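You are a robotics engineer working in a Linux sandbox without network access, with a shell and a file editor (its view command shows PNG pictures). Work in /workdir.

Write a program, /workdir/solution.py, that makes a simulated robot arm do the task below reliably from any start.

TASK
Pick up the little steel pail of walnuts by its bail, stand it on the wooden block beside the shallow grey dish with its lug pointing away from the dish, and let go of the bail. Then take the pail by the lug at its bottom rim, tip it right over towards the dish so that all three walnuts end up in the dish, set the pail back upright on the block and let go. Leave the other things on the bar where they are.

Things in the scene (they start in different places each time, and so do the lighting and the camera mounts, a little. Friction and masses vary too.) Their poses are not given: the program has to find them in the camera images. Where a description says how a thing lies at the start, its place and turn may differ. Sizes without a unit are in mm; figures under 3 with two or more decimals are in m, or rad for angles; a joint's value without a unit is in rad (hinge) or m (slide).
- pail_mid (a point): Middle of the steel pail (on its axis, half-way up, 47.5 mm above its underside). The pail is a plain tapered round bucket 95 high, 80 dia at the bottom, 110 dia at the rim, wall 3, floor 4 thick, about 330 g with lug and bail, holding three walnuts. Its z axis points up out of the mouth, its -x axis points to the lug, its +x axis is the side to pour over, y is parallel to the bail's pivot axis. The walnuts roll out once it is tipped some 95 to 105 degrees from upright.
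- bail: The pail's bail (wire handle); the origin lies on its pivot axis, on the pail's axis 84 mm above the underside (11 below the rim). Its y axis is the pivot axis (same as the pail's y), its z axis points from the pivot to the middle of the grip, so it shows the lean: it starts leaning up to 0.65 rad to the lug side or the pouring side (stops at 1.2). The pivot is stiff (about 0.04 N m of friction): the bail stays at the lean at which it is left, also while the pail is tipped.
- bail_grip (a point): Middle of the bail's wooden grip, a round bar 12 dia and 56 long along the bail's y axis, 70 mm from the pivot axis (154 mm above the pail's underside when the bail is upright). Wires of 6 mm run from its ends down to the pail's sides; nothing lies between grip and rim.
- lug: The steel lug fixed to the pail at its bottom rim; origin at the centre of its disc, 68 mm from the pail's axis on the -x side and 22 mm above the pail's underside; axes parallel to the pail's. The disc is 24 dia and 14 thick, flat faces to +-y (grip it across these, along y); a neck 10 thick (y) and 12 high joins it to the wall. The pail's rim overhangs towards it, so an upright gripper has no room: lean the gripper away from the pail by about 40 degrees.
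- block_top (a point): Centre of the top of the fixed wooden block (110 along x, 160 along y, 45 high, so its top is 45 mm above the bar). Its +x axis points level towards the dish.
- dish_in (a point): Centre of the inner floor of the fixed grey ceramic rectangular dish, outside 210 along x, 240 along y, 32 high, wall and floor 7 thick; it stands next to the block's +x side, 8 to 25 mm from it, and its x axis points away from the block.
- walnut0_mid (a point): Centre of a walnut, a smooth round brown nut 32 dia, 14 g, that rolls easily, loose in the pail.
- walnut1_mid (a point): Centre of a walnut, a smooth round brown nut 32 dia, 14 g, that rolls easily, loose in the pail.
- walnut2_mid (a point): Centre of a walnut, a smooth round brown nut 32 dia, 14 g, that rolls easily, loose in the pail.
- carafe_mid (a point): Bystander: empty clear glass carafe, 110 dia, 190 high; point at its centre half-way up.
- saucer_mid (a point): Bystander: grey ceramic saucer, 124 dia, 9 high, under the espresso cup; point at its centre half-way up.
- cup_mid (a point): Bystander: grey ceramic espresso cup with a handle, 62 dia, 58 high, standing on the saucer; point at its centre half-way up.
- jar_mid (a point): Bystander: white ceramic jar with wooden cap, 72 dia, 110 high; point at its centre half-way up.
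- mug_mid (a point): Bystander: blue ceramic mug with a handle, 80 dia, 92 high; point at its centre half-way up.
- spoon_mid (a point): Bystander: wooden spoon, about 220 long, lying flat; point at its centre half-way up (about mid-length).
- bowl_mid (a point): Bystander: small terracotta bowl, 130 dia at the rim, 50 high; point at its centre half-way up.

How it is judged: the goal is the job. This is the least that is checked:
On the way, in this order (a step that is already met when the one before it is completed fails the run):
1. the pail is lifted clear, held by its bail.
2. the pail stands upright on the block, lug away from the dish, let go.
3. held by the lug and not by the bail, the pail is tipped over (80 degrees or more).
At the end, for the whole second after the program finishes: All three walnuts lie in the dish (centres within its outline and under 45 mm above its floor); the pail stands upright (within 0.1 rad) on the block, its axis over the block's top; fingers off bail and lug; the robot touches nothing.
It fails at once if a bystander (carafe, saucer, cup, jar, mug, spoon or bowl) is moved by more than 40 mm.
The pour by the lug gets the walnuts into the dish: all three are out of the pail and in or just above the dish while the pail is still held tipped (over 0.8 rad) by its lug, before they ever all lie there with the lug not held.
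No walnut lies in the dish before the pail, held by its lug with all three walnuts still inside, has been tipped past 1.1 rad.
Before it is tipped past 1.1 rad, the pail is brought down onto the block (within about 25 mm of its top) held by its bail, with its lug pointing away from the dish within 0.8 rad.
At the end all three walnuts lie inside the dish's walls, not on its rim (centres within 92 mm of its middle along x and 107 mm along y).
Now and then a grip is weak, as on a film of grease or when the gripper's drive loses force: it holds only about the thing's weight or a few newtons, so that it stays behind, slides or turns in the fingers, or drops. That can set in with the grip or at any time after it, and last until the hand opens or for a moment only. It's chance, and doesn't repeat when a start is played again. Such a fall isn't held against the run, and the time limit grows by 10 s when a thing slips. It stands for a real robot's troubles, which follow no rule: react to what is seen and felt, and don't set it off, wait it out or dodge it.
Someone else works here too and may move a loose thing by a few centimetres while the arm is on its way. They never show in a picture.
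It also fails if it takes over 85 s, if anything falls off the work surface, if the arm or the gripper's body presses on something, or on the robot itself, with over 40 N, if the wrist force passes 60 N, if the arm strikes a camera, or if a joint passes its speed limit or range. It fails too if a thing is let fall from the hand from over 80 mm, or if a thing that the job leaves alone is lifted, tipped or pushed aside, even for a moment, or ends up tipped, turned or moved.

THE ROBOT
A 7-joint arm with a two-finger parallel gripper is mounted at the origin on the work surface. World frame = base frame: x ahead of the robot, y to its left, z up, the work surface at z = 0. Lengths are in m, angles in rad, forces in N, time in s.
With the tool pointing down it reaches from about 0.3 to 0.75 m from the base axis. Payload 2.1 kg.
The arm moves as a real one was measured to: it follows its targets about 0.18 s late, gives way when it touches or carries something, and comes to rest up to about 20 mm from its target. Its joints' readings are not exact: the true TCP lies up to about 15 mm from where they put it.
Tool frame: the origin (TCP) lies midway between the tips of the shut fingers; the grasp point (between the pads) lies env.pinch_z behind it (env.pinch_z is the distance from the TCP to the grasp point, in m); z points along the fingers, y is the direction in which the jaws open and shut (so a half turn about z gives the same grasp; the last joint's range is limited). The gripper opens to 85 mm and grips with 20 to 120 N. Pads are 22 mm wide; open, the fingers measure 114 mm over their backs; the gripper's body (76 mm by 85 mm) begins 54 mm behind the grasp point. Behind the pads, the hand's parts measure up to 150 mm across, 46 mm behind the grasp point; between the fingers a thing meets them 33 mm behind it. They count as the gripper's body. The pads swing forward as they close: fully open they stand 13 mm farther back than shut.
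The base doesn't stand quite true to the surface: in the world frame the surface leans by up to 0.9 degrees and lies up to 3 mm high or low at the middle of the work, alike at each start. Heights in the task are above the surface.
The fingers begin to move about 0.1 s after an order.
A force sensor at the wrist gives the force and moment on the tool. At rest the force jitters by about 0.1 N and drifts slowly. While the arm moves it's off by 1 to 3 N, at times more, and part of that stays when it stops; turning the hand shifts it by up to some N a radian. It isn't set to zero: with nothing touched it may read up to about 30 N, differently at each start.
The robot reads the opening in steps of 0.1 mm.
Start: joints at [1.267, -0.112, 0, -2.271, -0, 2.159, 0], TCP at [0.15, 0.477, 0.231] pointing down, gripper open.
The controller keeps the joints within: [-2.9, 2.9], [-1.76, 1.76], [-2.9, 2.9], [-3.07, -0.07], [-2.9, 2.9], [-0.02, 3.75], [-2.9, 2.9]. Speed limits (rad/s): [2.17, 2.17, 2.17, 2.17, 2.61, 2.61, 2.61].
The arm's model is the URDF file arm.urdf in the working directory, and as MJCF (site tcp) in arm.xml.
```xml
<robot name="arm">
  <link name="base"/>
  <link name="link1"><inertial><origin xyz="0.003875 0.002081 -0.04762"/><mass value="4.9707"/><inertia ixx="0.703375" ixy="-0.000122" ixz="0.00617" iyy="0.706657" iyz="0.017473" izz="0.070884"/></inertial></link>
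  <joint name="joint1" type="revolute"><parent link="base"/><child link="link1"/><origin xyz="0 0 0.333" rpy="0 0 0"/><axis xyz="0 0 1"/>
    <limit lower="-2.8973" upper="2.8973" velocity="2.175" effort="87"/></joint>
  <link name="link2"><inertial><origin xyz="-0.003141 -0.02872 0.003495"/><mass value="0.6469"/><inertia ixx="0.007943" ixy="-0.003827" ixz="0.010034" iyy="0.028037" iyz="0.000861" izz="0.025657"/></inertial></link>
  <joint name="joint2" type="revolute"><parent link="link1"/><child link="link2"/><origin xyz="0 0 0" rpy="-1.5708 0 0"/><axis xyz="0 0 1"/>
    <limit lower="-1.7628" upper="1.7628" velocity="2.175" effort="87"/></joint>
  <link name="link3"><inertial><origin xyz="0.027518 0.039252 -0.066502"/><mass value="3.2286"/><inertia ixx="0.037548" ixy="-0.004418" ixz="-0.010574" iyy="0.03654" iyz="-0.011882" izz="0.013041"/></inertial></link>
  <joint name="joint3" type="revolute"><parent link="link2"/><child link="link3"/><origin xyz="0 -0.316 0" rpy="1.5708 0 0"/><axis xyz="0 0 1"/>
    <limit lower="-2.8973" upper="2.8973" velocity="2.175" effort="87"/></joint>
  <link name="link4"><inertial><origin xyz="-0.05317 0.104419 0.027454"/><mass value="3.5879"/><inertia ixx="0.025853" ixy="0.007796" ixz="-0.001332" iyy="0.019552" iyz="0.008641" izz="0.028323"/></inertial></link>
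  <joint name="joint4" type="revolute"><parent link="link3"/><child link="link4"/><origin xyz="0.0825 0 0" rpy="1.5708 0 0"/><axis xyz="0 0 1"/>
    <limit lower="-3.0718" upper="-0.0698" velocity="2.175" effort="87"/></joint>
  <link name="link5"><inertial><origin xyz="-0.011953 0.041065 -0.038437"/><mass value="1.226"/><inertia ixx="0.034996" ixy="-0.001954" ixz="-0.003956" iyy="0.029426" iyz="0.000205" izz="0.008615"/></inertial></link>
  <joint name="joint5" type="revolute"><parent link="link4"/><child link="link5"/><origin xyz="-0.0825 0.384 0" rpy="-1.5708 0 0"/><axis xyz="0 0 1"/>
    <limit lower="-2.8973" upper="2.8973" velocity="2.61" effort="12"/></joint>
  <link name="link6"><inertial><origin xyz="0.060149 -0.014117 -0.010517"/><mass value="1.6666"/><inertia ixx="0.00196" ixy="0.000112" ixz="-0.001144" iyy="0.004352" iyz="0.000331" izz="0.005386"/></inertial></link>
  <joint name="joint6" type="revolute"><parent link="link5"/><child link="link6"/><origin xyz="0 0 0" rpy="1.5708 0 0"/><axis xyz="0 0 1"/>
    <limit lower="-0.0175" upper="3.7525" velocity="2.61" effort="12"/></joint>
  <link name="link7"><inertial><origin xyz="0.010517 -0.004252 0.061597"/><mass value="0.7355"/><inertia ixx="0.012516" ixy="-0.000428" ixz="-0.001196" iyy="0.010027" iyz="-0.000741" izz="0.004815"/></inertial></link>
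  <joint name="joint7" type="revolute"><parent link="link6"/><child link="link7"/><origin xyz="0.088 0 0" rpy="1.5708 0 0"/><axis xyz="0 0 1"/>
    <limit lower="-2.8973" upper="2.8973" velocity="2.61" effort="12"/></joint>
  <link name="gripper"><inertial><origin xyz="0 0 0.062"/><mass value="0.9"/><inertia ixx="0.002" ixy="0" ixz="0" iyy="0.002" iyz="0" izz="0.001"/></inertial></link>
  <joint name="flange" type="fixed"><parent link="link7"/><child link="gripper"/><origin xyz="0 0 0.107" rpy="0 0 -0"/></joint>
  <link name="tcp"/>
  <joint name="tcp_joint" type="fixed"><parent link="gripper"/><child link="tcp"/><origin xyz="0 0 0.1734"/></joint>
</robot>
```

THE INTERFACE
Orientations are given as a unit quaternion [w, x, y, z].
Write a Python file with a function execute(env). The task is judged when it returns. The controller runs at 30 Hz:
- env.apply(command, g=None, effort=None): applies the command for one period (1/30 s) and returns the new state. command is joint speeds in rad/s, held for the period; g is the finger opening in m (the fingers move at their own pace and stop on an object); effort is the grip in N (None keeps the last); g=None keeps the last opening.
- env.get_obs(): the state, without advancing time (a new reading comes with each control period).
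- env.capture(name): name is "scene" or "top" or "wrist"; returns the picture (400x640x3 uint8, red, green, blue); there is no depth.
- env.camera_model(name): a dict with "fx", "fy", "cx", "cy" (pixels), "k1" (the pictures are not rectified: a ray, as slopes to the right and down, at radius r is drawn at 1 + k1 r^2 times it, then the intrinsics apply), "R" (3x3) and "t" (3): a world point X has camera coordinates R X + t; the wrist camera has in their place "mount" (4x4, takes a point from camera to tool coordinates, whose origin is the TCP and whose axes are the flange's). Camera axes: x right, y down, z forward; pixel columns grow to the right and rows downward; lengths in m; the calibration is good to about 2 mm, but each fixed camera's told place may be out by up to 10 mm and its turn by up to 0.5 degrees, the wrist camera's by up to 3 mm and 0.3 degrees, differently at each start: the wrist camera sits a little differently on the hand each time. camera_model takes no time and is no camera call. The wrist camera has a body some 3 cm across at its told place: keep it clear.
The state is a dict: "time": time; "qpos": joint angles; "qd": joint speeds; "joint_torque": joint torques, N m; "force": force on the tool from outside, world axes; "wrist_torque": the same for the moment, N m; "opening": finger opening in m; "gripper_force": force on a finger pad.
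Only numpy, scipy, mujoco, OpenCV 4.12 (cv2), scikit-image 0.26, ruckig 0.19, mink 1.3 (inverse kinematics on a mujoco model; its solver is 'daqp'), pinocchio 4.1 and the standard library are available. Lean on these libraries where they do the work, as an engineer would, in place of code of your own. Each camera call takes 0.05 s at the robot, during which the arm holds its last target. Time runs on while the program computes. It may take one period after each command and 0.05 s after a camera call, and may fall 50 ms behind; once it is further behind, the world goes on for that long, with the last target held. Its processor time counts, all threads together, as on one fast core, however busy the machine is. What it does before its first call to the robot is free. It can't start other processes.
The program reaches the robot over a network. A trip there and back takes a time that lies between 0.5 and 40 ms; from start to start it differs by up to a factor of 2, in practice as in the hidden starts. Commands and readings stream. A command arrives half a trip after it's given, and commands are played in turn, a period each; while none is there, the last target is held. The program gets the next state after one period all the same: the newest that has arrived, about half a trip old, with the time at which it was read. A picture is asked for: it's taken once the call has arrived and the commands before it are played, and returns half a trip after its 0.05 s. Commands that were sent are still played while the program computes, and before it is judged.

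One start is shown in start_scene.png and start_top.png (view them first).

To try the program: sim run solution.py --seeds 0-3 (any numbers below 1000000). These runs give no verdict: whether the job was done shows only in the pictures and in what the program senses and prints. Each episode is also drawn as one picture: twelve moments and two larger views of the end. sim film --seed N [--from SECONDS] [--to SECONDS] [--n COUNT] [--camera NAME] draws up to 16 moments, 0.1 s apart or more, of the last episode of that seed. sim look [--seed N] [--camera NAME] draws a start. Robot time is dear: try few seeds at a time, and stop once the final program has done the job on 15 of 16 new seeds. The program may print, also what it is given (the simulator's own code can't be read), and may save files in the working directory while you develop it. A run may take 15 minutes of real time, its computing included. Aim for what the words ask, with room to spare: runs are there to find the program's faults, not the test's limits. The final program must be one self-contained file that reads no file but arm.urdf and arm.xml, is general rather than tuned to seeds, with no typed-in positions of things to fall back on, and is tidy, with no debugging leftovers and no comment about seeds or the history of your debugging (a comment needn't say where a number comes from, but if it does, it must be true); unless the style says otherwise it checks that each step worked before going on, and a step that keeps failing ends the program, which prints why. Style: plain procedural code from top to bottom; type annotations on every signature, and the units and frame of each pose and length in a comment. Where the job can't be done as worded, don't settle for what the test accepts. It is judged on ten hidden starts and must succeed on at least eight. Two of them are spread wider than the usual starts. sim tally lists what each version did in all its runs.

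```bash
cd /workdir; ls -la; cat arm.xml; sim --help; nproc
```

View /workdir/start_scene.png

View /workdir/start_top.png

```text
total 648
drwxr-xr-x  3 agent agent   4096 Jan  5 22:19 .
drwxr-xr-x 23 root  root    4096 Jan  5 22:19 ..
-rw-r--r--  1 agent agent   3563 Jan  1  1970 arm.urdf
-rw-r--r--  1 agent agent   2535 Jan  1  1970 arm.xml
drwxr-xr-x  2 agent agent   4096 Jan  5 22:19 pics
-rw-r--r--  1 agent agent 307436 Jan  1  1970 start_scene.png
-rw-r--r--  1 agent agent 328601 Jan  1  1970 start_top.png
<mujoco model="arm">
  <compiler angle="radian" eulerseq="XYZ"/>
  <worldbody>
    <body name="link1" pos="0 0 0.333" euler="0 0 0">
      <joint name="joint1" axis="0 0 1" range="-2.8973 2.8973" armature="0.0347"/>
      <inertial pos="0.003875 0.002081 -0.04762" mass="4.9707" fullinertia="0.703375 0.706657 0.070884 -0.000122 0.00617 0.017473"/>
      <body name="link2" pos="0 0 0" euler="-1.5708 0 0">
        <joint name="joint2" axis="0 0 1" range="-1.7628 1.7628" armature="0.0878"/>
        <inertial pos="-0.003141 -0.02872 0.003495" mass="0.6469" fullinertia="0.007943 0.028037 0.025657 -0.003827 0.010034 0.000861"/>
        <body name="link3" pos="0 -0.316 0" euler="1.5708 0 0">
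          <joint name="joint3" axis="0 0 1" range="-2.8973 2.8973" armature="0.0958"/>
          <inertial pos="0.027518 0.039252 -0.066502" mass="3.2286" fullinertia="0.037548 0.03654 0.013041 -0.004418 -0.010574 -0.011882"/>
          <body name="link4" pos="0.0825 0 0" euler="1.5708 0 0">
            <joint name="joint4" axis="0 0 1" range="-3.0718 -0.0698" armature="0.032"/>
            <inertial pos="-0.05317 0.104419 0.027454" mass="3.5879" fullinertia="0.025853 0.019552 0.028323 0.007796 -0.001332 0.008641"/>
            <body name="link5" pos="-0.0825 0.384 0" euler="-1.5708 0 0">
              <joint name="joint5" axis="0 0 1" range="-2.8973 2.8973" armature="0.0621"/>
              <inertial pos="-0.011953 0.041065 -0.038437" mass="1.226" fullinertia="0.034996 0.029426 0.008615 -0.001954 -0.003956 0.000205"/>
              <body name="link6" pos="0 0 0" euler="1.5708 0 0">
                <joint name="joint6" axis="0 0 1" range="-0.0175 3.7525" armature="0.0664"/>
                <inertial pos="0.060149 -0.014117 -0.010517" mass="1.6666" fullinertia="0.00196 0.004352 0.005386 0.000112 -0.001144 0.000331"/>
                <body name="link7" pos="0.088 0 0" euler="1.5708 0 0">
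                  <joint name="joint7" axis="0 0 1" range="-2.8973 2.8973" armature="0.021"/>
                  <inertial pos="0.010517 -0.004252 0.061597" mass="0.7355" fullinertia="0.012516 0.010027 0.004815 -0.000428 -0.001196 -0.000741"/>
                  <body name="gripper" pos="0 0 0.107" euler="0 0 -0">
                    <inertial pos="0 0 0.062" mass="0.9" diaginertia="0.002 0.002 0.001"/>
                    <site name="tcp" pos="0 0 0.1734"/>
                  </body>
                </body>
              </body>
            </body>
          </body>
        </body>
      </body>
    </body>
  </worldbody>
</mujoco>usage: sim [-h] {run,look,film,tally} ...

positional arguments:
  {run,look,film,tally}

options:
  -h, --help            show this help message and exit
4
```

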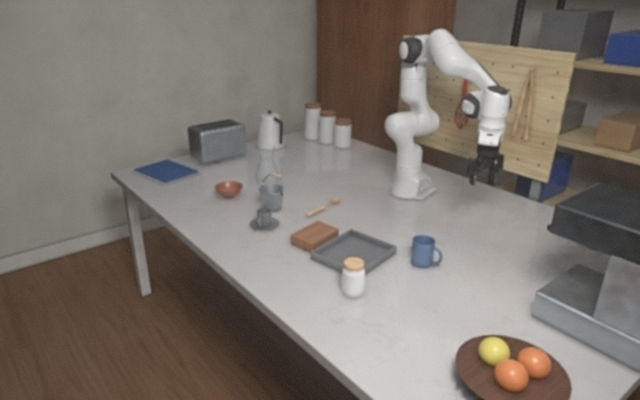

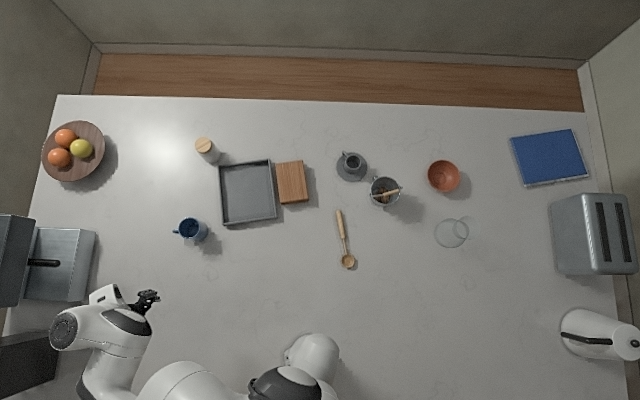

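```bash
cd /workdir; for c in run look film tally; do sim $c --help; done; for s in 1 2 3 4 5 6 7 8; do sim look --seed $s --camera top; done; sim look --seed 1 --camera wrist; ls pics; python -c "import matplotlib; print(1)"; python -V
```

```text
usage: sim run [-h] [--seeds SEEDS] [--film] program

positional arguments:
  program

options:
  -h, --help     show this help message and exit
  --seeds SEEDS
  --film
usage: sim look [-h] [--seed SEED] [--camera CAMERA]

options:
  -h, --help       show this help message and exit
  --seed SEED
  --camera CAMERA
usage: sim film [-h] [--seed SEED] [--from START] [--to STOP] [--n N]
                [--camera CAMERA]

options:
  -h, --help       show this help message and exit
  --seed SEED
  --from START
  --to STOP
  --n N
  --camera CAMERA
usage: sim tally [-h] [program]

positional arguments:
  program

options:
  -h, --help  show this help message and exit
picture: /workdir/pics/look_1.png
picture: /workdir/pics/look_2.png
picture: /workdir/pics/look_3.png
picture: /workdir/pics/look_4.png
picture: /workdir/pics/look_5.png
picture: /workdir/pics/look_6.png
picture: /workdir/pics/look_7.png
picture: /workdir/pics/look_8.png
picture: /workdir/pics/look_9.png
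look_1.png
look_2.png
look_3.png
look_4.png
look_5.png
look_6.png
look_7.png
look_8.png
look_9.png
Python 3.13.15
Traceback (most recent call last):
  File "<string>", line 1, in <module>
    import matplotlib; print(1)
    ^^^^^^^^^^^^^^^^^
ModuleNotFoundError: No module named 'matplotlib'
```

```bash
cd /workdir; python -c "
import cv2,numpy as np
I=[cv2.imread(f'pics/look_{i}.png') for i in range(1,10)]
print([i.shape for i in I])
cv2.imwrite('m.png',np.vstack([np.hstack(I[i:i+3]) for i in (0,3,6)]))"
```

View /workdir/m.png

```text
[(400, 640, 3), (400, 640, 3), (400, 640, 3), (400, 640, 3), (400, 640, 3), (400, 640, 3), (400, 640, 3), (400, 640, 3), (400, 640, 3)]
```

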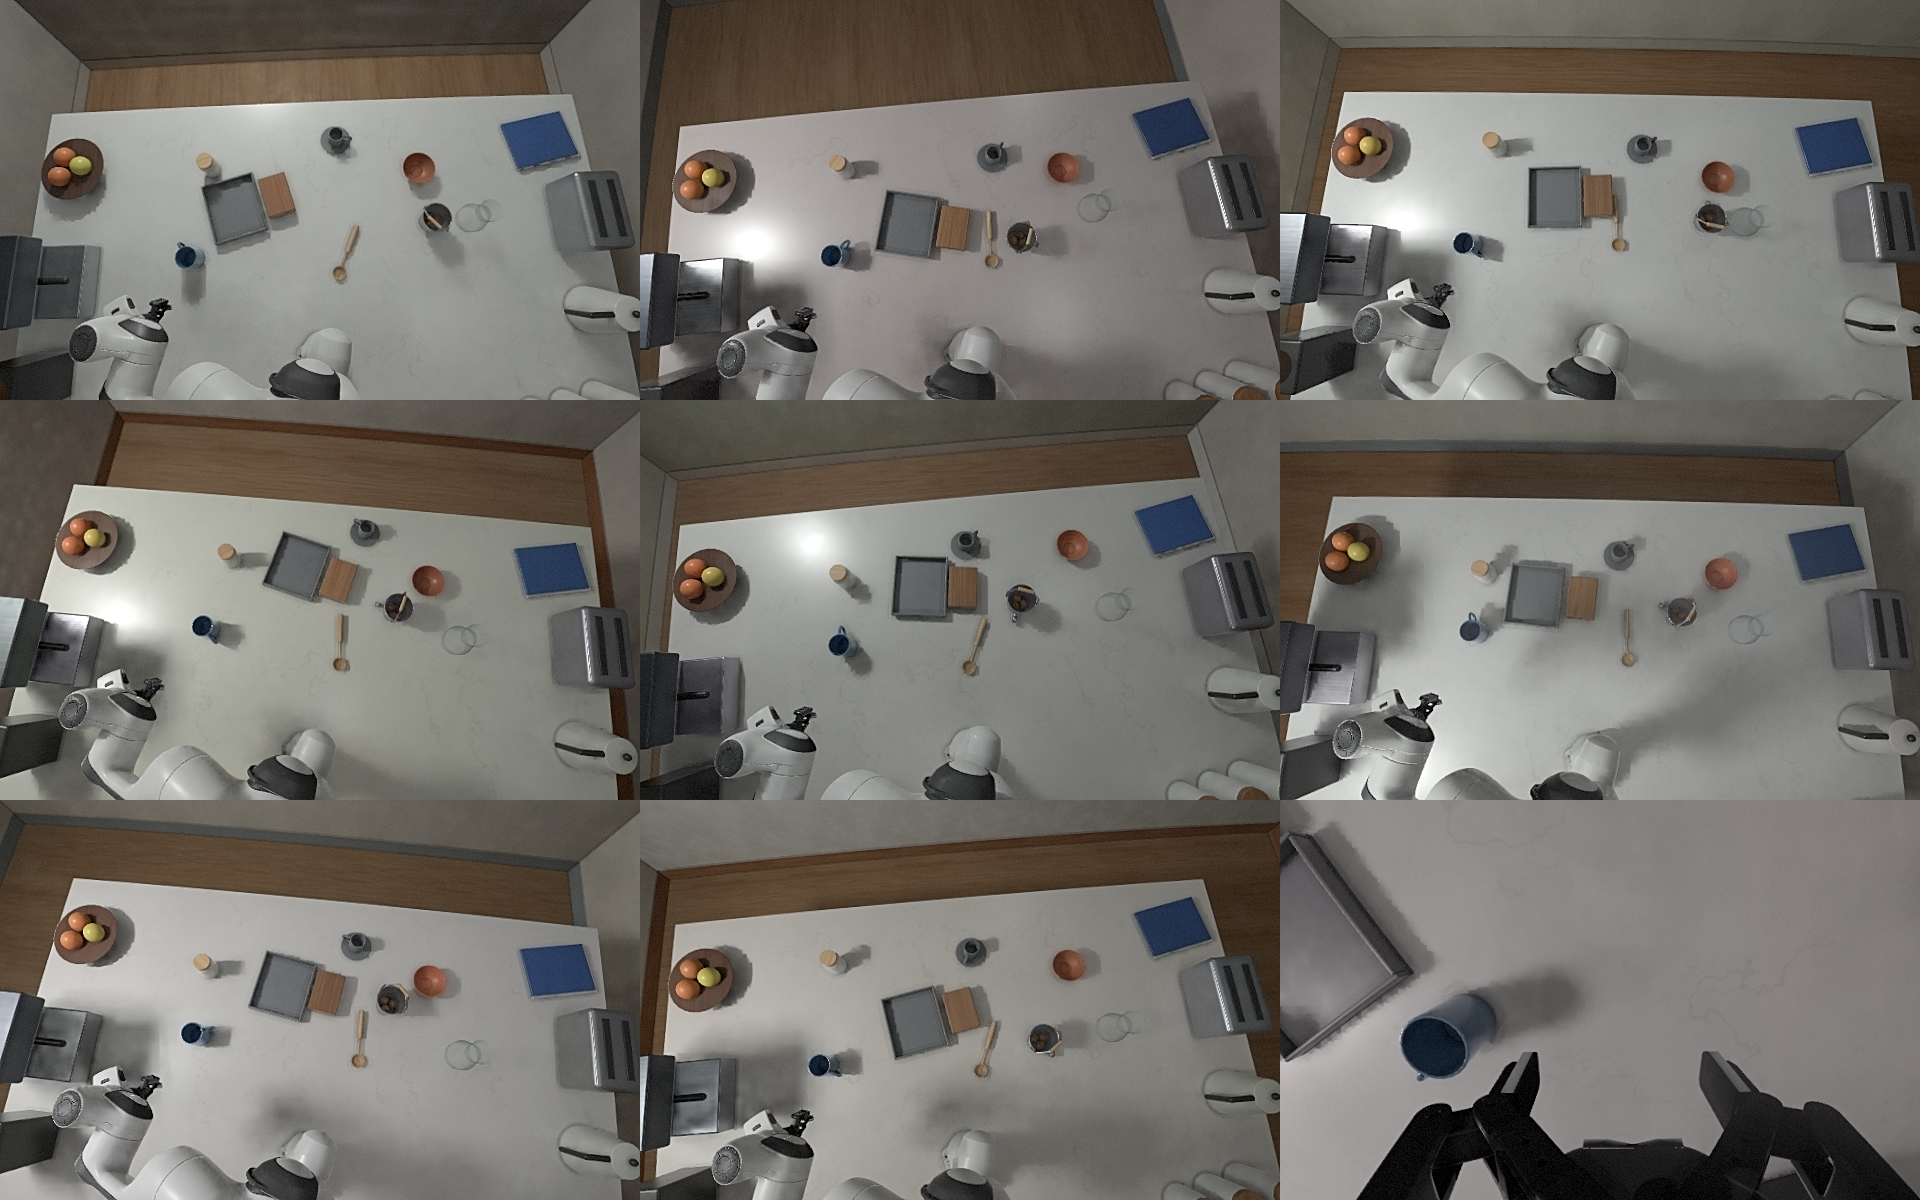

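```bash
cd /workdir; mkdir -p data; cat > probe0.py <<'E'
import numpy as np, pickle, os, time
def execute(env):
    d={n:(env.capture(n),env.camera_model(n)) for n in ("scene","top","wrist")}
    o=env.get_obs(); d['obs']=o
    print(env.pinch_z,o); print({n:d[n][1] for n in ("scene","top","wrist")})
    f=f'/workdir/data/s_{time.time_ns()}.pkl'; pickle.dump(d,open(f,'wb')); print(f)
E
time sim run probe0.py --seeds 0-1; ls data
```

```text
seed 0: ran (1.5 s)
  peaks (forces smoothed over 0.04 s; joint_speed as a share of its limit): {'wrist_N': 0.04, 'joint_speed': 0.0}
  printed:
    0.0187 {'time': 0.1917, 'qpos': array([ 1.26699929e+00, -1.06171999e-01,  7.38215744e-06, -2.27075595e+00,
            5.99810893e-06,  2.15928800e+00,  9.15543347e-07]), 'qd': array([-0.00127893,  0.00185906, -0.00108753, -0.00238823,  0.00040226,
           -0.00013856, -0.00132602]), 'joint_torque': array([ 1.92210842e-01, -2.70108889e+01,  1.37500329e-01,  2.28850883e+01,
            5.65268174e-01,  2.59949893e+00,  2.42654153e-02]), 'force': array([ 2.43100937,  4.50920605, -7.42933995]), 'wrist_torque': array([ 0.12063326, -0.14609767, -0.04595494]), 'gripper_force': 0.0, 'opening': 0.085386}
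    {'scene': {'fx': 489.84928107103525, 'fy': 489.84928107103525, 'cx': 315.1908576015325, 'cy': 199.86555112318996, 'k1': 0.025687433085152225, 'R': array([[-0.77394624,  0.63324362,  0.00312004],
           [ 0.26363013,  0.32667896, -0.90762328],
           [-0.5757659 , -0.70162909, -0.41977405]]), 't': array([ 0.38684043, -0.04081869,  2.30813631])}, 'top': {'fx': 322.7029404529957, 'fy': 322.7029404529957, 'cx': 317.68272259016635, 'cy': 200.9253417057472, 'k1': -0.033383079356372546, 'R': array([[-0.02754341, -0.99961676,  0.00277227],
           [-0.97439455,  0.02622913, -0.22330987],
           [ 0.22315157, -0.008852  , -0.97474357]]), 't': array([0.00350106, 0.54378695, 1.13689851])}, 'wrist': {'fx': 278.5567228273511, 'fy': 278.5567228273511, 'cx': 320.96557777662025, 'cy': 198.51533555434446, 'k1': -0.05000819418187242, 'mount': array([[ 1.08603080e-03,  9.53741347e-01,  3.00626450e-01,
            -7.69769102e-02],
           [-9.99999360e-01,  9.40753863e-04,  6.28002800e-04,
             1.10560883e-02],
           [ 3.16136742e-04, -3.00626940e-01,  9.53741759e-01,
            -1.41663904e-01],
           [ 0.00000000e+00,  0.00000000e+00,  0.00000000e+00,
             1.00000000e+00]])}}
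    /workdir/data/s_1799187966566825742.pkl
seed 1: ran (1.5 s)
  peaks (forces smoothed over 0.04 s; joint_speed as a share of its limit): {'wrist_N': 0.04, 'joint_speed': 0.0}
  printed:
    0.0187 {'time': 0.1917, 'qpos': array([ 1.26700168e+00, -1.06173740e-01,  2.77193343e-06, -2.27075685e+00,
            5.47683482e-06,  2.15929581e+00,  6.09190094e-07]), 'qd': array([ 0.00034888,  0.00157144, -0.00093305,  0.00140864, -0.00185127,
           -0.00089473,  0.00069411]), 'joint_torque': array([ 2.24369962e-01, -2.69965719e+01,  1.10146863e-01,  2.29102101e+01,
            5.68012307e-01,  2.57159168e+00,  8.89791872e-03]), 'force': array([ 0.68654324, -4.28533836, -1.99417481]), 'wrist_torque': array([-0.0452837 ,  0.01548815, -0.04669526]), 'gripper_force': 0.0, 'opening': 0.085386}
    {'scene': {'fx': 489.84928107103525, 'fy': 489.84928107103525, 'cx': 315.1908576015325, 'cy': 199.86555112318996, 'k1': 0.025687433085152225, 'R': array([[-0.76917329,  0.63903954, -0.00095461],
           [ 0.26427891,  0.31673576, -0.91095286],
           [-0.58183254, -0.70093289, -0.41250936]]), 't': array([ 0.39150133, -0.05808241,  2.28143874])}, 'top': {'fx': 322.7029404529957, 'fy': 322.7029404529957, 'cx': 317.68272259016635, 'cy': 200.9253417057472, 'k1': -0.033383079356372546, 'R': array([[-0.03894941, -0.99921572, -0.00713375],
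           [-0.97214313,  0.03954352, -0.23102824],
           [ 0.23112915, -0.00206339, -0.97292089]]), 't': array([0.03025122, 0.53432602, 1.15489154])}, 'wrist': {'fx': 278.5567228273511, 'fy': 278.5567228273511, 'cx': 320.96557777662025, 'cy': 198.51533555434446, 'k1': -0.05000819418187242, 'mount': array([[ 1.08603080e-03,  9.53741347e-01,  3.00626450e-01,
            -7.69770985e-02],
           [-9.99999360e-01,  9.40753863e-04,  6.28002800e-04,
             1.10589116e-02],
           [ 3.16136742e-04, -3.00626940e-01,  9.53741759e-01,
            -1.41662090e-01],
           [ 0.00000000e+00,  0.00000000e+00,  0.00000000e+00,
             1.00000000e+00]])}}
    /workdir/data/s_1799187966059131599.pkl
2 run
s_1799187966059131599.pkl
s_1799187966566825742.pkl

real	0m2.941s
user	0m0.019s
sys	0m0.007s
```

```bash
cd /workdir; sed -i '/print(env.pinch/d' probe0.py; rm data/*; sim run probe0.py --seeds 0-9 | grep -E "^seed|pkl" | paste - - | awk '{gsub(":","",$2); system("mv "$NF" data/start_"$2".pkl")}'; ls data
cat > v.py <<'E'
import numpy as np, cv2, pickle
def project(c,X):
    P=X@c['R'].T+c['t']; s=P[...,:2]/P[...,2:]; s=s*(1+c['k1']*(s**2).sum(-1,keepdims=True))
    return s*[c['fx'],c['fy']]+[c['cx'],c['cy']]
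def plan(im,c,z,res=.002):
    x=np.arange(.85,.2,-res); y=np.arange(.5,-.65,-res)
    X=np.stack(np.broadcast_arrays(x[:,None],y[None],z),-1)
    return cv2.remap(im,project(c,X).astype('f4'),None,cv2.INTER_CUBIC)
if __name__=='__main__':
    I=[plan(*pickle.load(open(f'data/start_{i}.pkl','rb'))['top'],.095) for i in range(9)]
    cv2.imwrite('m.png',np.vstack([np.hstack(I[i:i+3]) for i in (0,3,6)])[...,::-1])
E
python v.py
```

View /workdir/m.png

```text
start_0.pkl
start_1.pkl
start_2.pkl
start_3.pkl
start_4.pkl
start_5.pkl
start_6.pkl
start_7.pkl
start_8.pkl
start_9.pkl
```

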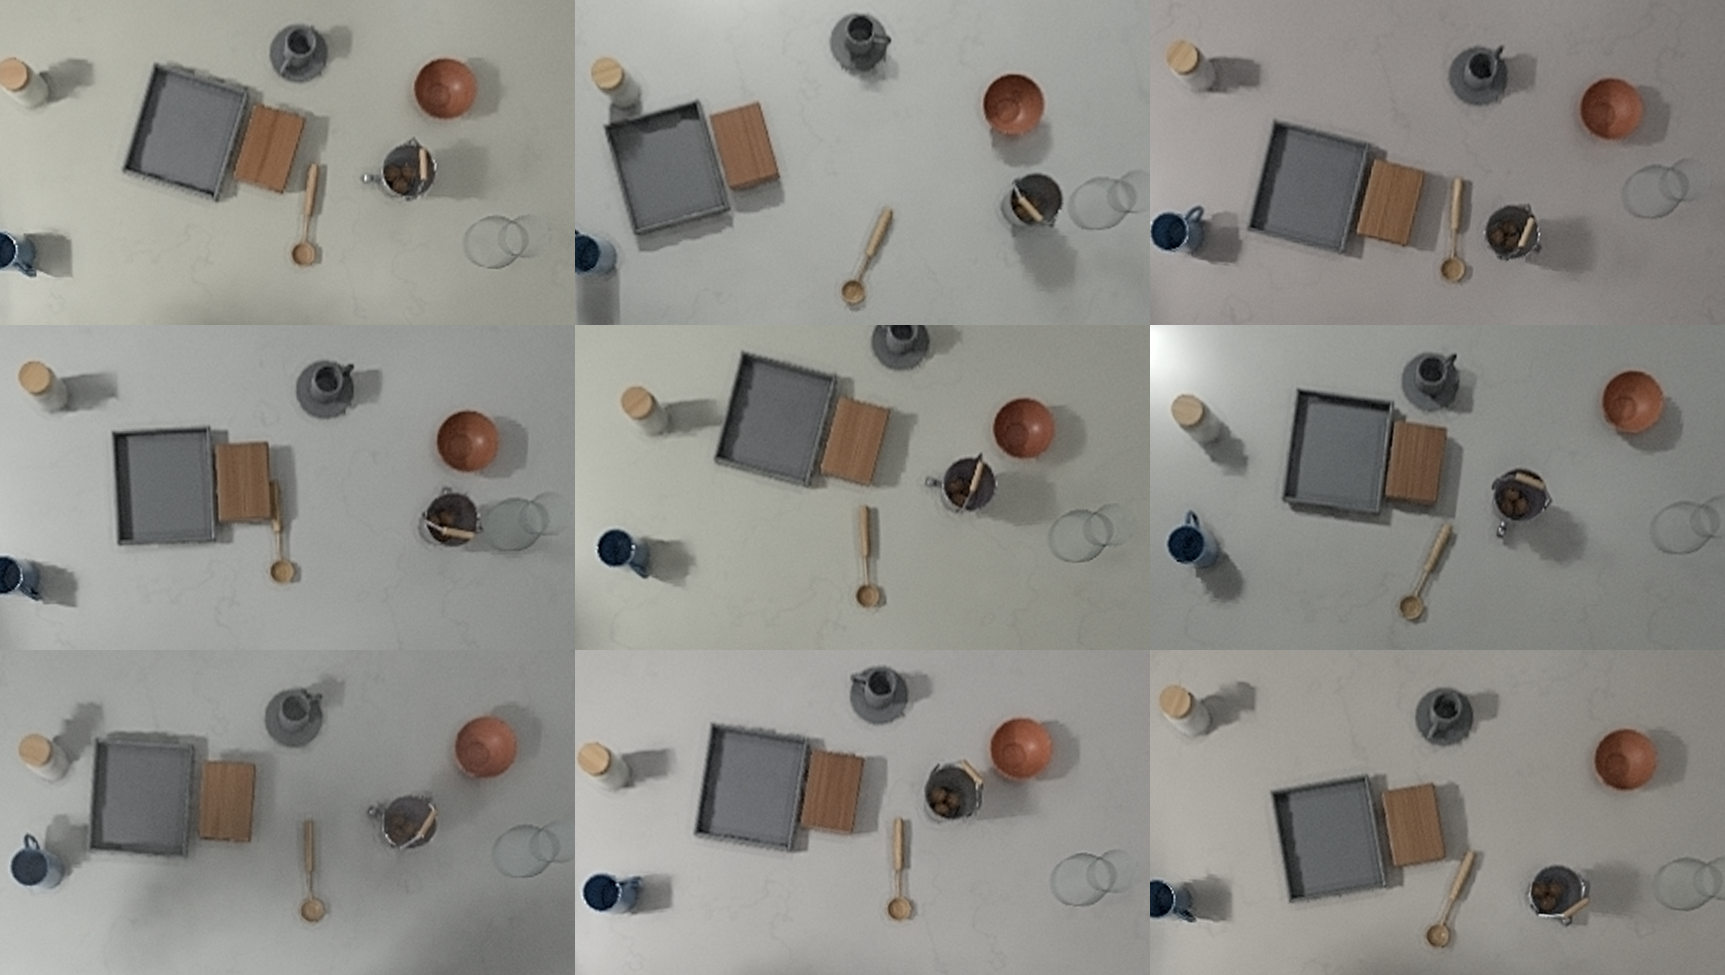

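```bash
cd /workdir; mkdir -p src; cat > src/a_base.py <<'E'
"""Stand a pail of walnuts on a block by its bail, then pour it into a dish by its lug.

Units: m, rad, s, N. A pose is a 4x4 matrix that takes points from a thing's own frame to the
world (robot base) frame, unless its comment names other frames.
  tool frame:  origin at the TCP, z along the fingers, y across the jaws, wrist camera on the -x side
  grasp frame: the tool frame moved back to the point between the pads; all motions command this one
  pail frame:  origin in the middle of the underside, z out of the mouth, -x to the lug
  block frame: origin in the middle of the top, z up, +x to the dish
"""
from types import SimpleNamespace
from typing import Any, Callable

import cv2
import mink
import mujoco
import numpy as np
import ruckig
from scipy import ndimage
from scipy.interpolate import CubicSpline
from scipy.optimize import least_squares
from scipy.spatial.transform import Rotation

Array = np.ndarray
Robot = SimpleNamespace  # the env, the arm's model and what was last commanded and read
View = SimpleNamespace  # one picture with the model of its camera
Path = Callable[[float], Array]  # progress 0..1 -> grasp pose, world frame

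DT = 1 / 30  # s, control period
LAG_STEPS = 6  # control periods by which the readings trail the commands
JOINT_SPEED = 1.4  # rad/s, the most that is planned for any joint

# Pail sizes: m, pail frame.
PAIL_HEIGHT, BASE_RADIUS, RIM_RADIUS = 0.095, 0.040, 0.055
PIVOT_HEIGHT, BAIL_LENGTH = 0.084, 0.070
GRIP_RADIUS, GRIP_HALF_LENGTH = 0.006, 0.028
LUG = np.array([-0.068, 0.0, 0.022])
LUG_RADIUS, LUG_HALF_THICKNESS = 0.012, 0.007
# Block and dish sizes: m, along the block frame's axes.
BLOCK_HALF, BLOCK_HEIGHT = np.array([0.055, 0.080]), 0.045
DISH_HALF, DISH_HEIGHT, DISH_WALL = np.array([0.105, 0.120]), 0.032, 0.007
DISH_MIDDLE = BLOCK_HALF[0] + 0.0165 + DISH_HALF[0]  # m along block x, with a middling gap


# ---------------------------------------------------------------- geometry

def shift(x: float, y: float, z: float) -> Array:
    """Pose that only translates; x, y, z in m."""
    pose = np.eye(4)
    pose[:3, 3] = x, y, z
    return pose


def turn(axis: str, angle: float) -> Array:
    """Pose that only turns by angle (rad) about the axis 'x', 'y' or 'z'."""
    pose = np.eye(4)
    pose[:3, :3] = Rotation.from_euler(axis, angle).as_matrix()
    return pose


def transform(pose: Array, points: Array) -> Array:
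    """Points (..., 3; m) in the pose's own frame, expressed in its parent frame."""
    return points @ pose[:3, :3].T + pose[:3, 3]


def heading(pose: Array) -> float:
    """Turn (rad) about the parent's z of an upright thing, read from its y axis."""
    return float(np.arctan2(-pose[0, 1], pose[1, 1]))


def tilt(pose: Array) -> float:
    """Angle (rad) between the pose's z axis and its parent's."""
    return float(np.arccos(np.clip(pose[2, 2], -1, 1)))


def wrap(angle: float) -> float:
    """The same angle (rad) within -pi..pi."""
    return (angle + np.pi) % (2 * np.pi) - np.pi


def pointing_down(point: Array, yaw: float) -> Array:
    """Grasp pose at point (m, world) with the fingers down and tool x heading at yaw (rad)."""
    return shift(*point) @ turn("z", yaw) @ turn("x", np.pi)


def line(start: Array, goal: Array) -> Path:
    """Straight path between two poses (world), turning the short way."""
    rotation = Rotation.from_matrix(goal[:3, :3] @ start[:3, :3].T).as_rotvec()

    def path(s: float) -> Array:
        pose = shift(*((1 - s) * start[:3, 3] + s * goal[:3, 3]))
        pose[:3, :3] = Rotation.from_rotvec(s * rotation).as_matrix() @ start[:3, :3]
        return pose
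    return path


E
cat > src/b_motion.py <<'E'
# ---------------------------------------------------------------- arm

def connect(env: Any) -> Robot:
    """Load the arm's model and take the first reading."""
    cv2.setNumThreads(1)
    model = mujoco.MjModel.from_xml_path("arm.xml")
    robot = Robot(env=env, model=model, configuration=mink.Configuration(model))
    robot.reach = mink.FrameTask("tcp", "site", position_cost=1.0, orientation_cost=0.5)
    robot.posture = mink.PostureTask(model, cost=np.array([1, 1, 2, 1, 1, 1, 1]) * 2e-3)
    robot.limits = [mink.ConfigurationLimit(model, min_distance_from_limits=0.08)]
    robot.state = env.get_obs()
    robot.target = robot.state["qpos"].copy()  # rad, the controller's target
    robot.wanted = [robot.target.copy()] * LAG_STEPS  # rad, the latest joint angles asked for
    robot.trim = np.zeros(7)  # rad, added to the wanted angles to cancel sag and friction
    return robot


def grasp_pose(robot: Robot, joints: Array) -> Array:
    """Grasp pose (world) for the joint angles (rad)."""
    robot.configuration.update(joints)
    tool = robot.configuration.get_transform_frame_to_world("tcp", "site").as_matrix()
    return tool @ shift(0, 0, -robot.env.pinch_z)


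def hand(robot: Robot) -> Array:
    """Grasp pose (world) by the newest joint readings."""
    return grasp_pose(robot, robot.state["qpos"])


def aim(robot: Robot) -> Array:
    """Grasp pose (world) that was last asked for."""
    return grasp_pose(robot, robot.wanted[-1])


def solve(robot: Robot, pose: Array, joints: Array) -> Array:
    """Joint angles (rad) near `joints` that give the grasp pose (world)."""
    robot.reach.set_target(mink.SE3.from_matrix(pose @ shift(0, 0, robot.env.pinch_z)))
    robot.posture.set_target(joints * [1, 1, 0.97, 1, 1, 1, 1])
    robot.configuration.update(joints)
    for _ in range(20):
        speed = mink.solve_ik(robot.configuration, [robot.reach, robot.posture], 1.0, "daqp",
                              damping=1e-6, limits=robot.limits)
        robot.configuration.integrate_inplace(speed, 1.0)
        if np.linalg.norm(robot.reach.compute_error(robot.configuration)) < 2e-4:
            return robot.configuration.q
    raise RuntimeError(f"the arm cannot reach {pose[:3, 3].round(3)}")


def step(robot: Robot, joints: Array, trim_gain: float = 0.0) -> None:
    """Ask for the joint angles (rad) for one period; trim_gain (1/s) integrates the error away."""
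    robot.trim = np.clip(robot.trim + trim_gain * DT * (robot.wanted[0] - robot.state["qpos"]), -0.08, 0.08)
    robot.wanted = robot.wanted[1:] + [joints]
    speed = np.clip((joints + robot.trim - robot.target) / DT, -1.8, 1.8)
    robot.target = robot.target + speed * DT
    robot.state = robot.env.apply(speed)


def hold(robot: Robot, seconds: float, trim_gain: float = 0.0) -> None:
    """Keep asking for the same joint angles."""
    for _ in range(round(seconds / DT)):
        step(robot, robot.wanted[-1], trim_gain)


def follow(robot: Robot, path: Path, speed: float = 0.35, spin: float = 1.5,
           stop: Callable[[], bool] | None = None, trim_gain: float = 0.0) -> float:
    """Run along the path at up to speed (m/s) and spin (rad/s) until stop(); returns the progress."""
    knots = np.linspace(0, 1, 21)
    poses = np.array([path(s) for s in knots])
    joints = [robot.wanted[-1]]
    for pose in poses[1:]:
        joints.append(solve(robot, pose, joints[-1]))
    rotations = Rotation.from_matrix(poses[:, :3, :3])
    cruise_time = (len(knots) - 1) * max(np.linalg.norm(np.diff(poses[:, :3, 3], axis=0), axis=1).max() / speed,
                                         (rotations[1:] * rotations[:-1].inv()).magnitude().max() / spin,
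                                         np.abs(np.diff(joints, axis=0)).max() / JOINT_SPEED, 1e-3)
    request, profile = ruckig.InputParameter(1), ruckig.Trajectory(1)
    request.current_position, request.target_position = [0.0], [cruise_time]
    request.max_velocity, request.max_acceleration, request.max_jerk = [1.0], [3.0], [20.0]
    ruckig.Ruckig(1).calculate(request, profile)
    spline = CubicSpline(knots, joints)
    for time in np.arange(DT, profile.duration + DT, DT):
        progress = profile.at_time(min(time, profile.duration))[0][0] / cruise_time
        step(robot, spline(progress), trim_gain)
        if stop is not None and stop():
            return min(progress, 0.999)
    return 1.0


def move(robot: Robot, goal: Array, speed: float = 0.35, spin: float = 1.5,
         stop: Callable[[], bool] | None = None, trim_gain: float = 0.0) -> bool:
    """Go straight to the grasp pose `goal` (world); False if stop() cut the motion short."""
    return follow(robot, line(aim(robot), goal), speed, spin, stop, trim_gain) == 1.0


def wrist_angle(point: Array, yaw: float) -> float:
    """The last joint's angle (rad), roughly, for pointing_down(point, yaw); point in m, world."""
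    return wrap(np.arctan2(point[1], point[0]) - yaw)


def swing(robot: Robot, point: Array, yaw: float) -> None:
    """Take the downward hand round the base to pointing_down(point, yaw), inside the wrist's range."""
    start = aim(robot)
    ends = np.array([[np.hypot(p[0], p[1]), np.arctan2(p[1], p[0]), p[2], wrist_angle(p, a)]
                     for p, a in ((start[:3, 3], np.arctan2(start[1, 0], start[0, 0])), (point, yaw))])

    def path(s: float) -> Array:
        radius, bearing, _, wrist = (1 - s) * ends[0] + s * ends[1]
        rise = 1 - (1 - s) ** 3 if ends[1, 2] > ends[0, 2] else s ** 3  # climb early, sink late
        height = ends[0, 2] + rise * (ends[1, 2] - ends[0, 2])
        return pointing_down(np.array([radius * np.cos(bearing), radius * np.sin(bearing), height]), bearing - wrist)
    follow(robot, path, speed=0.55)


E
cat > src/c_coarse.py <<'E'
# ---------------------------------------------------------------- pictures

def look(robot: Robot, name: str) -> View:
    """Take a picture; view.pose takes points from its camera's frame to the world (m)."""
    picture, camera = robot.env.capture(name), robot.env.camera_model(name)
    if name == "wrist":
        pose = hand(robot) @ shift(0, 0, robot.env.pinch_z) @ camera["mount"]
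    else:
        pose = np.linalg.inv(np.vstack([np.column_stack([camera["R"], camera["t"]]), [0, 0, 0, 1]]))
    return View(picture=picture.astype(np.float32), camera=camera, pose=pose)


def project(view: View, points: Array) -> Array:
    """Pixels (..., 2: column, row) of world points (..., 3; m)."""
    local = (points - view.pose[:3, 3]) @ view.pose[:3, :3]
    slopes = np.clip(local[..., :2] / np.maximum(local[..., 2:], 1e-3), -1.6, 1.6)
    camera = view.camera
    slopes = slopes * (1 + camera["k1"] * np.sum(slopes ** 2, axis=-1, keepdims=True))
    return slopes * [camera["fx"], camera["fy"]] + [camera["cx"], camera["cy"]]


def sample(image: Array, pixels: Array) -> Array:
    """The image's values at a 2-D array of pixels (n, m, 2)."""
    return cv2.remap(image, pixels.astype(np.float32), None, cv2.INTER_LINEAR, borderMode=cv2.BORDER_REPLICATE)


def warmth(colours: Array) -> Array:
    """Log of red over blue: near 0 for grey things, high for wood and walnuts."""
    return np.log((colours[..., 0] + 8) / (colours[..., 2] + 8))


def plan_view(view: View, height: float) -> tuple[Array, Array, Array]:
    """The arm's reach, resampled in cells at a height (m, world).

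    Returns the cells' world points (m) and their warmth and darkness relative to the bar's."""
    x, y = np.arange(0.2, 0.86, PLAN_CELL), np.arange(-0.64, 0.6, PLAN_CELL)
    points = np.stack(np.broadcast_arrays(x[:, None], y[None], height), axis=-1)
    colours = sample(view.picture, project(view, points))
    warm, grey = warmth(colours), colours.mean(axis=-1)
    bar = cv2.blur(cv2.morphologyEx(cv2.blur(grey, (3, 3)), cv2.MORPH_CLOSE, np.ones((81, 81))), (21, 21))
    return points, warm - np.median(warm), 1 - grey / bar


def cell_offsets(reach: float) -> Array:
    """World x and y offsets (2, n, n; m) of the plan cells within `reach` (m) of a middle one."""
    count = round(reach / PLAN_CELL)
    return np.mgrid[-count:count + 1, -count:count + 1] * PLAN_CELL


def mean_over(image: Array, region: Array) -> Array:
    """The image's mean over a boolean region centred on each cell in turn."""
    return cv2.filter2D(image.astype(np.float32), -1, (region / region.sum()).astype(np.float32),
                        borderType=cv2.BORDER_CONSTANT)


PLAN_CELL = 0.004  # m, side of a cell of the plan view


def spot_block(top: View) -> Array:
    """Rough block pose (world): a wooden rectangle with the dark dish along one long side."""
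    points, warm, dark = plan_view(top, BLOCK_HEIGHT)
    wood = np.clip(warm / 0.4, 0, 1)
    grey = np.clip(dark / 0.25, 0, 1) * (1 - wood)
    dx, dy = cell_offsets(0.3)
    best, pose = -np.inf, np.eye(4)
    for yaw in np.radians(np.arange(0, 360, 8)):
        x, y = dx * np.cos(yaw) + dy * np.sin(yaw), dy * np.cos(yaw) - dx * np.sin(yaw)
        outside = np.maximum(np.abs(x) - BLOCK_HALF[0], np.abs(y) - BLOCK_HALF[1])
        dish = (np.abs(x - DISH_MIDDLE) < DISH_HALF[0]) & (np.abs(y) < DISH_HALF[1])
        score = (mean_over(wood, outside < 0) - mean_over(wood, (outside > 0) & (outside < 0.02))
                 + mean_over(grey, dish))
        if score.max() > best:
            best, pose = score.max(), shift(*points.reshape(-1, 3)[score.argmax()]) @ turn("z", yaw)
    print('block score', best)  #DBG
    if best < 1.1:
        raise RuntimeError("the block and the dish are not to be seen")
    return pose


def spot_pail(top: View, floor: float) -> list[Array]:
    """Likely places (m, world; best first) of the pail's underside, standing at height floor (m).

    From above, the pail is a dark disc with something brown in it, though not brown all over."""
    points, warm, dark = plan_view(top, floor + PAIL_HEIGHT)
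    radius = np.hypot(*cell_offsets(0.08))
    disc, ring = radius < RIM_RADIUS, (radius > RIM_RADIUS + 0.006) & (radius < 0.08)
    dark, brown = np.clip(dark / 0.4, 0, 1), np.clip((warm - 0.1) / 0.2, 0, 1)
    score = (mean_over(dark, disc) - mean_over(dark, ring)
             + np.minimum(3 * mean_over(brown, radius < 0.045), 0.4)
             - mean_over(brown, disc & (radius > 0.04)) - mean_over(brown, ring))
    peaks = (score == ndimage.maximum_filter(score, 31)) & (score > 0.3)
    print('pail scores', -np.sort(-score[peaks])[:3].round(2))  #DBG
    return list(points[peaks][np.argsort(-score[peaks])[:3]] - [0, 0, PAIL_HEIGHT])


E
cat src/[abc]_*.py > lib.py
cat > t1.py <<'E'
from lib import *
import pickle,time
class Env:
    pinch_z=.0187
    def __init__(s,d): s.d=d
    def capture(s,n): return s.d[n][0]
    def camera_model(s,n): return s.d[n][1]
    def get_obs(s): return s.d['obs']
for i in range(10):
    r=connect(Env(pickle.load(open(f'data/start_{i}.pkl','rb'))))
    t=time.process_time(); v=look(r,'top'); b=spot_block(v); p=spot_pail(v,0)
    print(i,b[:2,3].round(3),round(heading(b),2),p[0].round(3),time.process_time()-t)
np.set_printoptions(precision=2,suppress=True)
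for flip in (np.pi,0):
 for bx,by,yaw in [(.45,.0,1.2),(.45,.18,1.95),(.45,0,1.95),(.55,.1,1.57),(.66,.18,1.2),(.66,0,1.95)]:
    B=shift(bx,by,.045)@turn('z',yaw)
    q=np.array([0,.2,0,-2.2,0,2.4,wrist_angle(B[:3,3],yaw+flip)])
    g=shift(*LUG)@turn('y',-.8)@turn('z',flip)@turn('x',np.pi)
    try:
        p=line(grasp_pose(r,q),B@g)
        for s in np.linspace(0,1,20): q=solve(r,p(s),q)
        Q=[]
        for th in np.linspace(0,2.1,40):
            q=solve(r,B@shift(.04,0,max(0,th-1.3)*.07)@turn('y',th)@shift(-.04,0,0)@g,q);Q.append(q)
        print(flip,bx,by,yaw,Q[0],Q[20],Q[-1])
    except Exception as e: print(e,q)
E
python t1.py
```

```text
block score 1.6941712
pail scores [0.86 0.76 0.64]
0 [ 0.564 -0.04 ] 1.26 [ 0.504 -0.308  0.   ] 0.38733529899999997
block score 1.7961042
pail scores [1.02 0.8  0.63]
1 [0.572 0.168] 1.82 [ 0.444 -0.412  0.   ] 0.38149783699999995
block score 1.6972092
pail scores [1.   0.73 0.59]
2 [0.452 0.02 ] 1.4 [ 0.384 -0.224  0.   ] 0.3769465249999999
block score 1.6334144
pail scores [0.92 0.76 0.63]
3 [0.548 0.008] 1.68 [ 0.456 -0.4    0.   ] 0.3849224480000002
block score 1.719286
pail scores [0.98 0.77 0.64]
4 [ 0.632 -0.06 ] 1.26 [ 0.528 -0.284  0.   ] 0.38075385699999975
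block score 1.6882278
pail scores [0.89 0.73 0.67]
5 [ 0.588 -0.032] 1.4 [ 0.504 -0.236  0.   ] 0.3742922339999999
block score 1.7666125
pail scores [0.82 0.81 0.65]
6 [0.56  0.048] 1.54 [ 0.504 -0.32   0.   ] 0.3755070439999999
block score 1.7018905
pail scores [0.95 0.81 0.59]
7 [ 0.58  -0.016] 1.54 [ 0.56  -0.244  0.   ] 0.3773809949999998
block score 1.7158464
pail scores [0.96 0.8  0.63]
8 [ 0.508 -0.028] 1.68 [ 0.368 -0.304  0.   ] 0.3778867150000007
block score 1.6856978
pail scores [1.04 0.78 0.6 ]
9 [0.592 0.044] 1.82 [ 0.516 -0.264  0.   ] 0.383304388
3.141592653589793 0.45 0.0 1.2 [-0.46  0.22 -0.02 -2.51  1.12  2.22  0.52] [ 0.   -0.    0.11 -2.41 -0.32  2.25  2.28] [ 0.51  0.78  0.08 -1.47 -0.72  1.09  2.62]
3.141592653589793 0.45 0.18 1.95 [-0.13  0.44  0.07 -2.15  0.78  2.03  0.58] [ 0.41  0.03  0.09 -2.39 -0.4   2.35  1.98] [ 0.97  0.57  0.09 -1.84 -0.91  1.34  2.59]
3.141592653589793 0.45 0 1.95 [-0.4   0.53  0.01 -1.97  0.56  1.83  0.46] [ 0.02 -0.13  0.08 -2.61 -0.44  2.51  1.65] [ 0.64  0.24  0.18 -2.38 -1.08  1.56  2.69]
3.141592653589793 0.55 0.1 1.57 [-0.28  0.5   0.07 -2.05  0.91  2.11  0.69] [ 0.29  0.25 -0.01 -2.08 -0.33  2.22  2.08] [ 0.76  0.91 -0.04 -1.25 -0.86  1.18  2.4 ]
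the arm cannot reach [0.67 0.21 0.16] [ 0.47  1.01 -0.09 -0.82 -0.27  1.47  2.37]
3.141592653589793 0.66 0 1.95 [-0.34  1.27  0.07 -0.66  0.54  1.39  0.84] [ 0.15  0.42 -0.08 -1.86 -0.33  2.34  1.5 ] [ 0.65  0.6  -0.1  -1.81 -1.21  1.69  2.41]
0 0.45 0.0 1.2 [-0.46  0.22 -0.02 -2.51  1.12  2.22 -2.62] [ 0.   -0.    0.11 -2.41 -0.32  2.25 -0.86] [ 0.51  0.78  0.08 -1.47 -0.72  1.09 -0.52]
0 0.45 0.18 1.95 [-0.13  0.44  0.07 -2.15  0.78  2.03 -2.56] [ 0.41  0.03  0.09 -2.39 -0.4   2.35 -1.16] [ 0.97  0.57  0.09 -1.84 -0.91  1.34 -0.55]
0 0.45 0 1.95 [-0.4   0.53  0.01 -1.97  0.56  1.83 -2.68] [ 0.02 -0.13  0.08 -2.61 -0.44  2.51 -1.49] [ 0.64  0.24  0.18 -2.38 -1.08  1.56 -0.45]
0 0.55 0.1 1.57 [-0.28  0.5   0.07 -2.05  0.91  2.11 -2.45] [ 0.29  0.25 -0.01 -2.08 -0.33  2.22 -1.07] [ 0.76  0.91 -0.04 -1.25 -0.86  1.18 -0.74]
the arm cannot reach [0.67 0.21 0.16] [ 0.47  1.01 -0.09 -0.82 -0.27  1.47 -0.77]
0 0.66 0 1.95 [-0.34  1.27  0.07 -0.66  0.54  1.39 -2.31] [ 0.15  0.42 -0.08 -1.86 -0.33  2.34 -1.65] [ 0.65  0.6  -0.1  -1.81 -1.21  1.69 -0.73]
```

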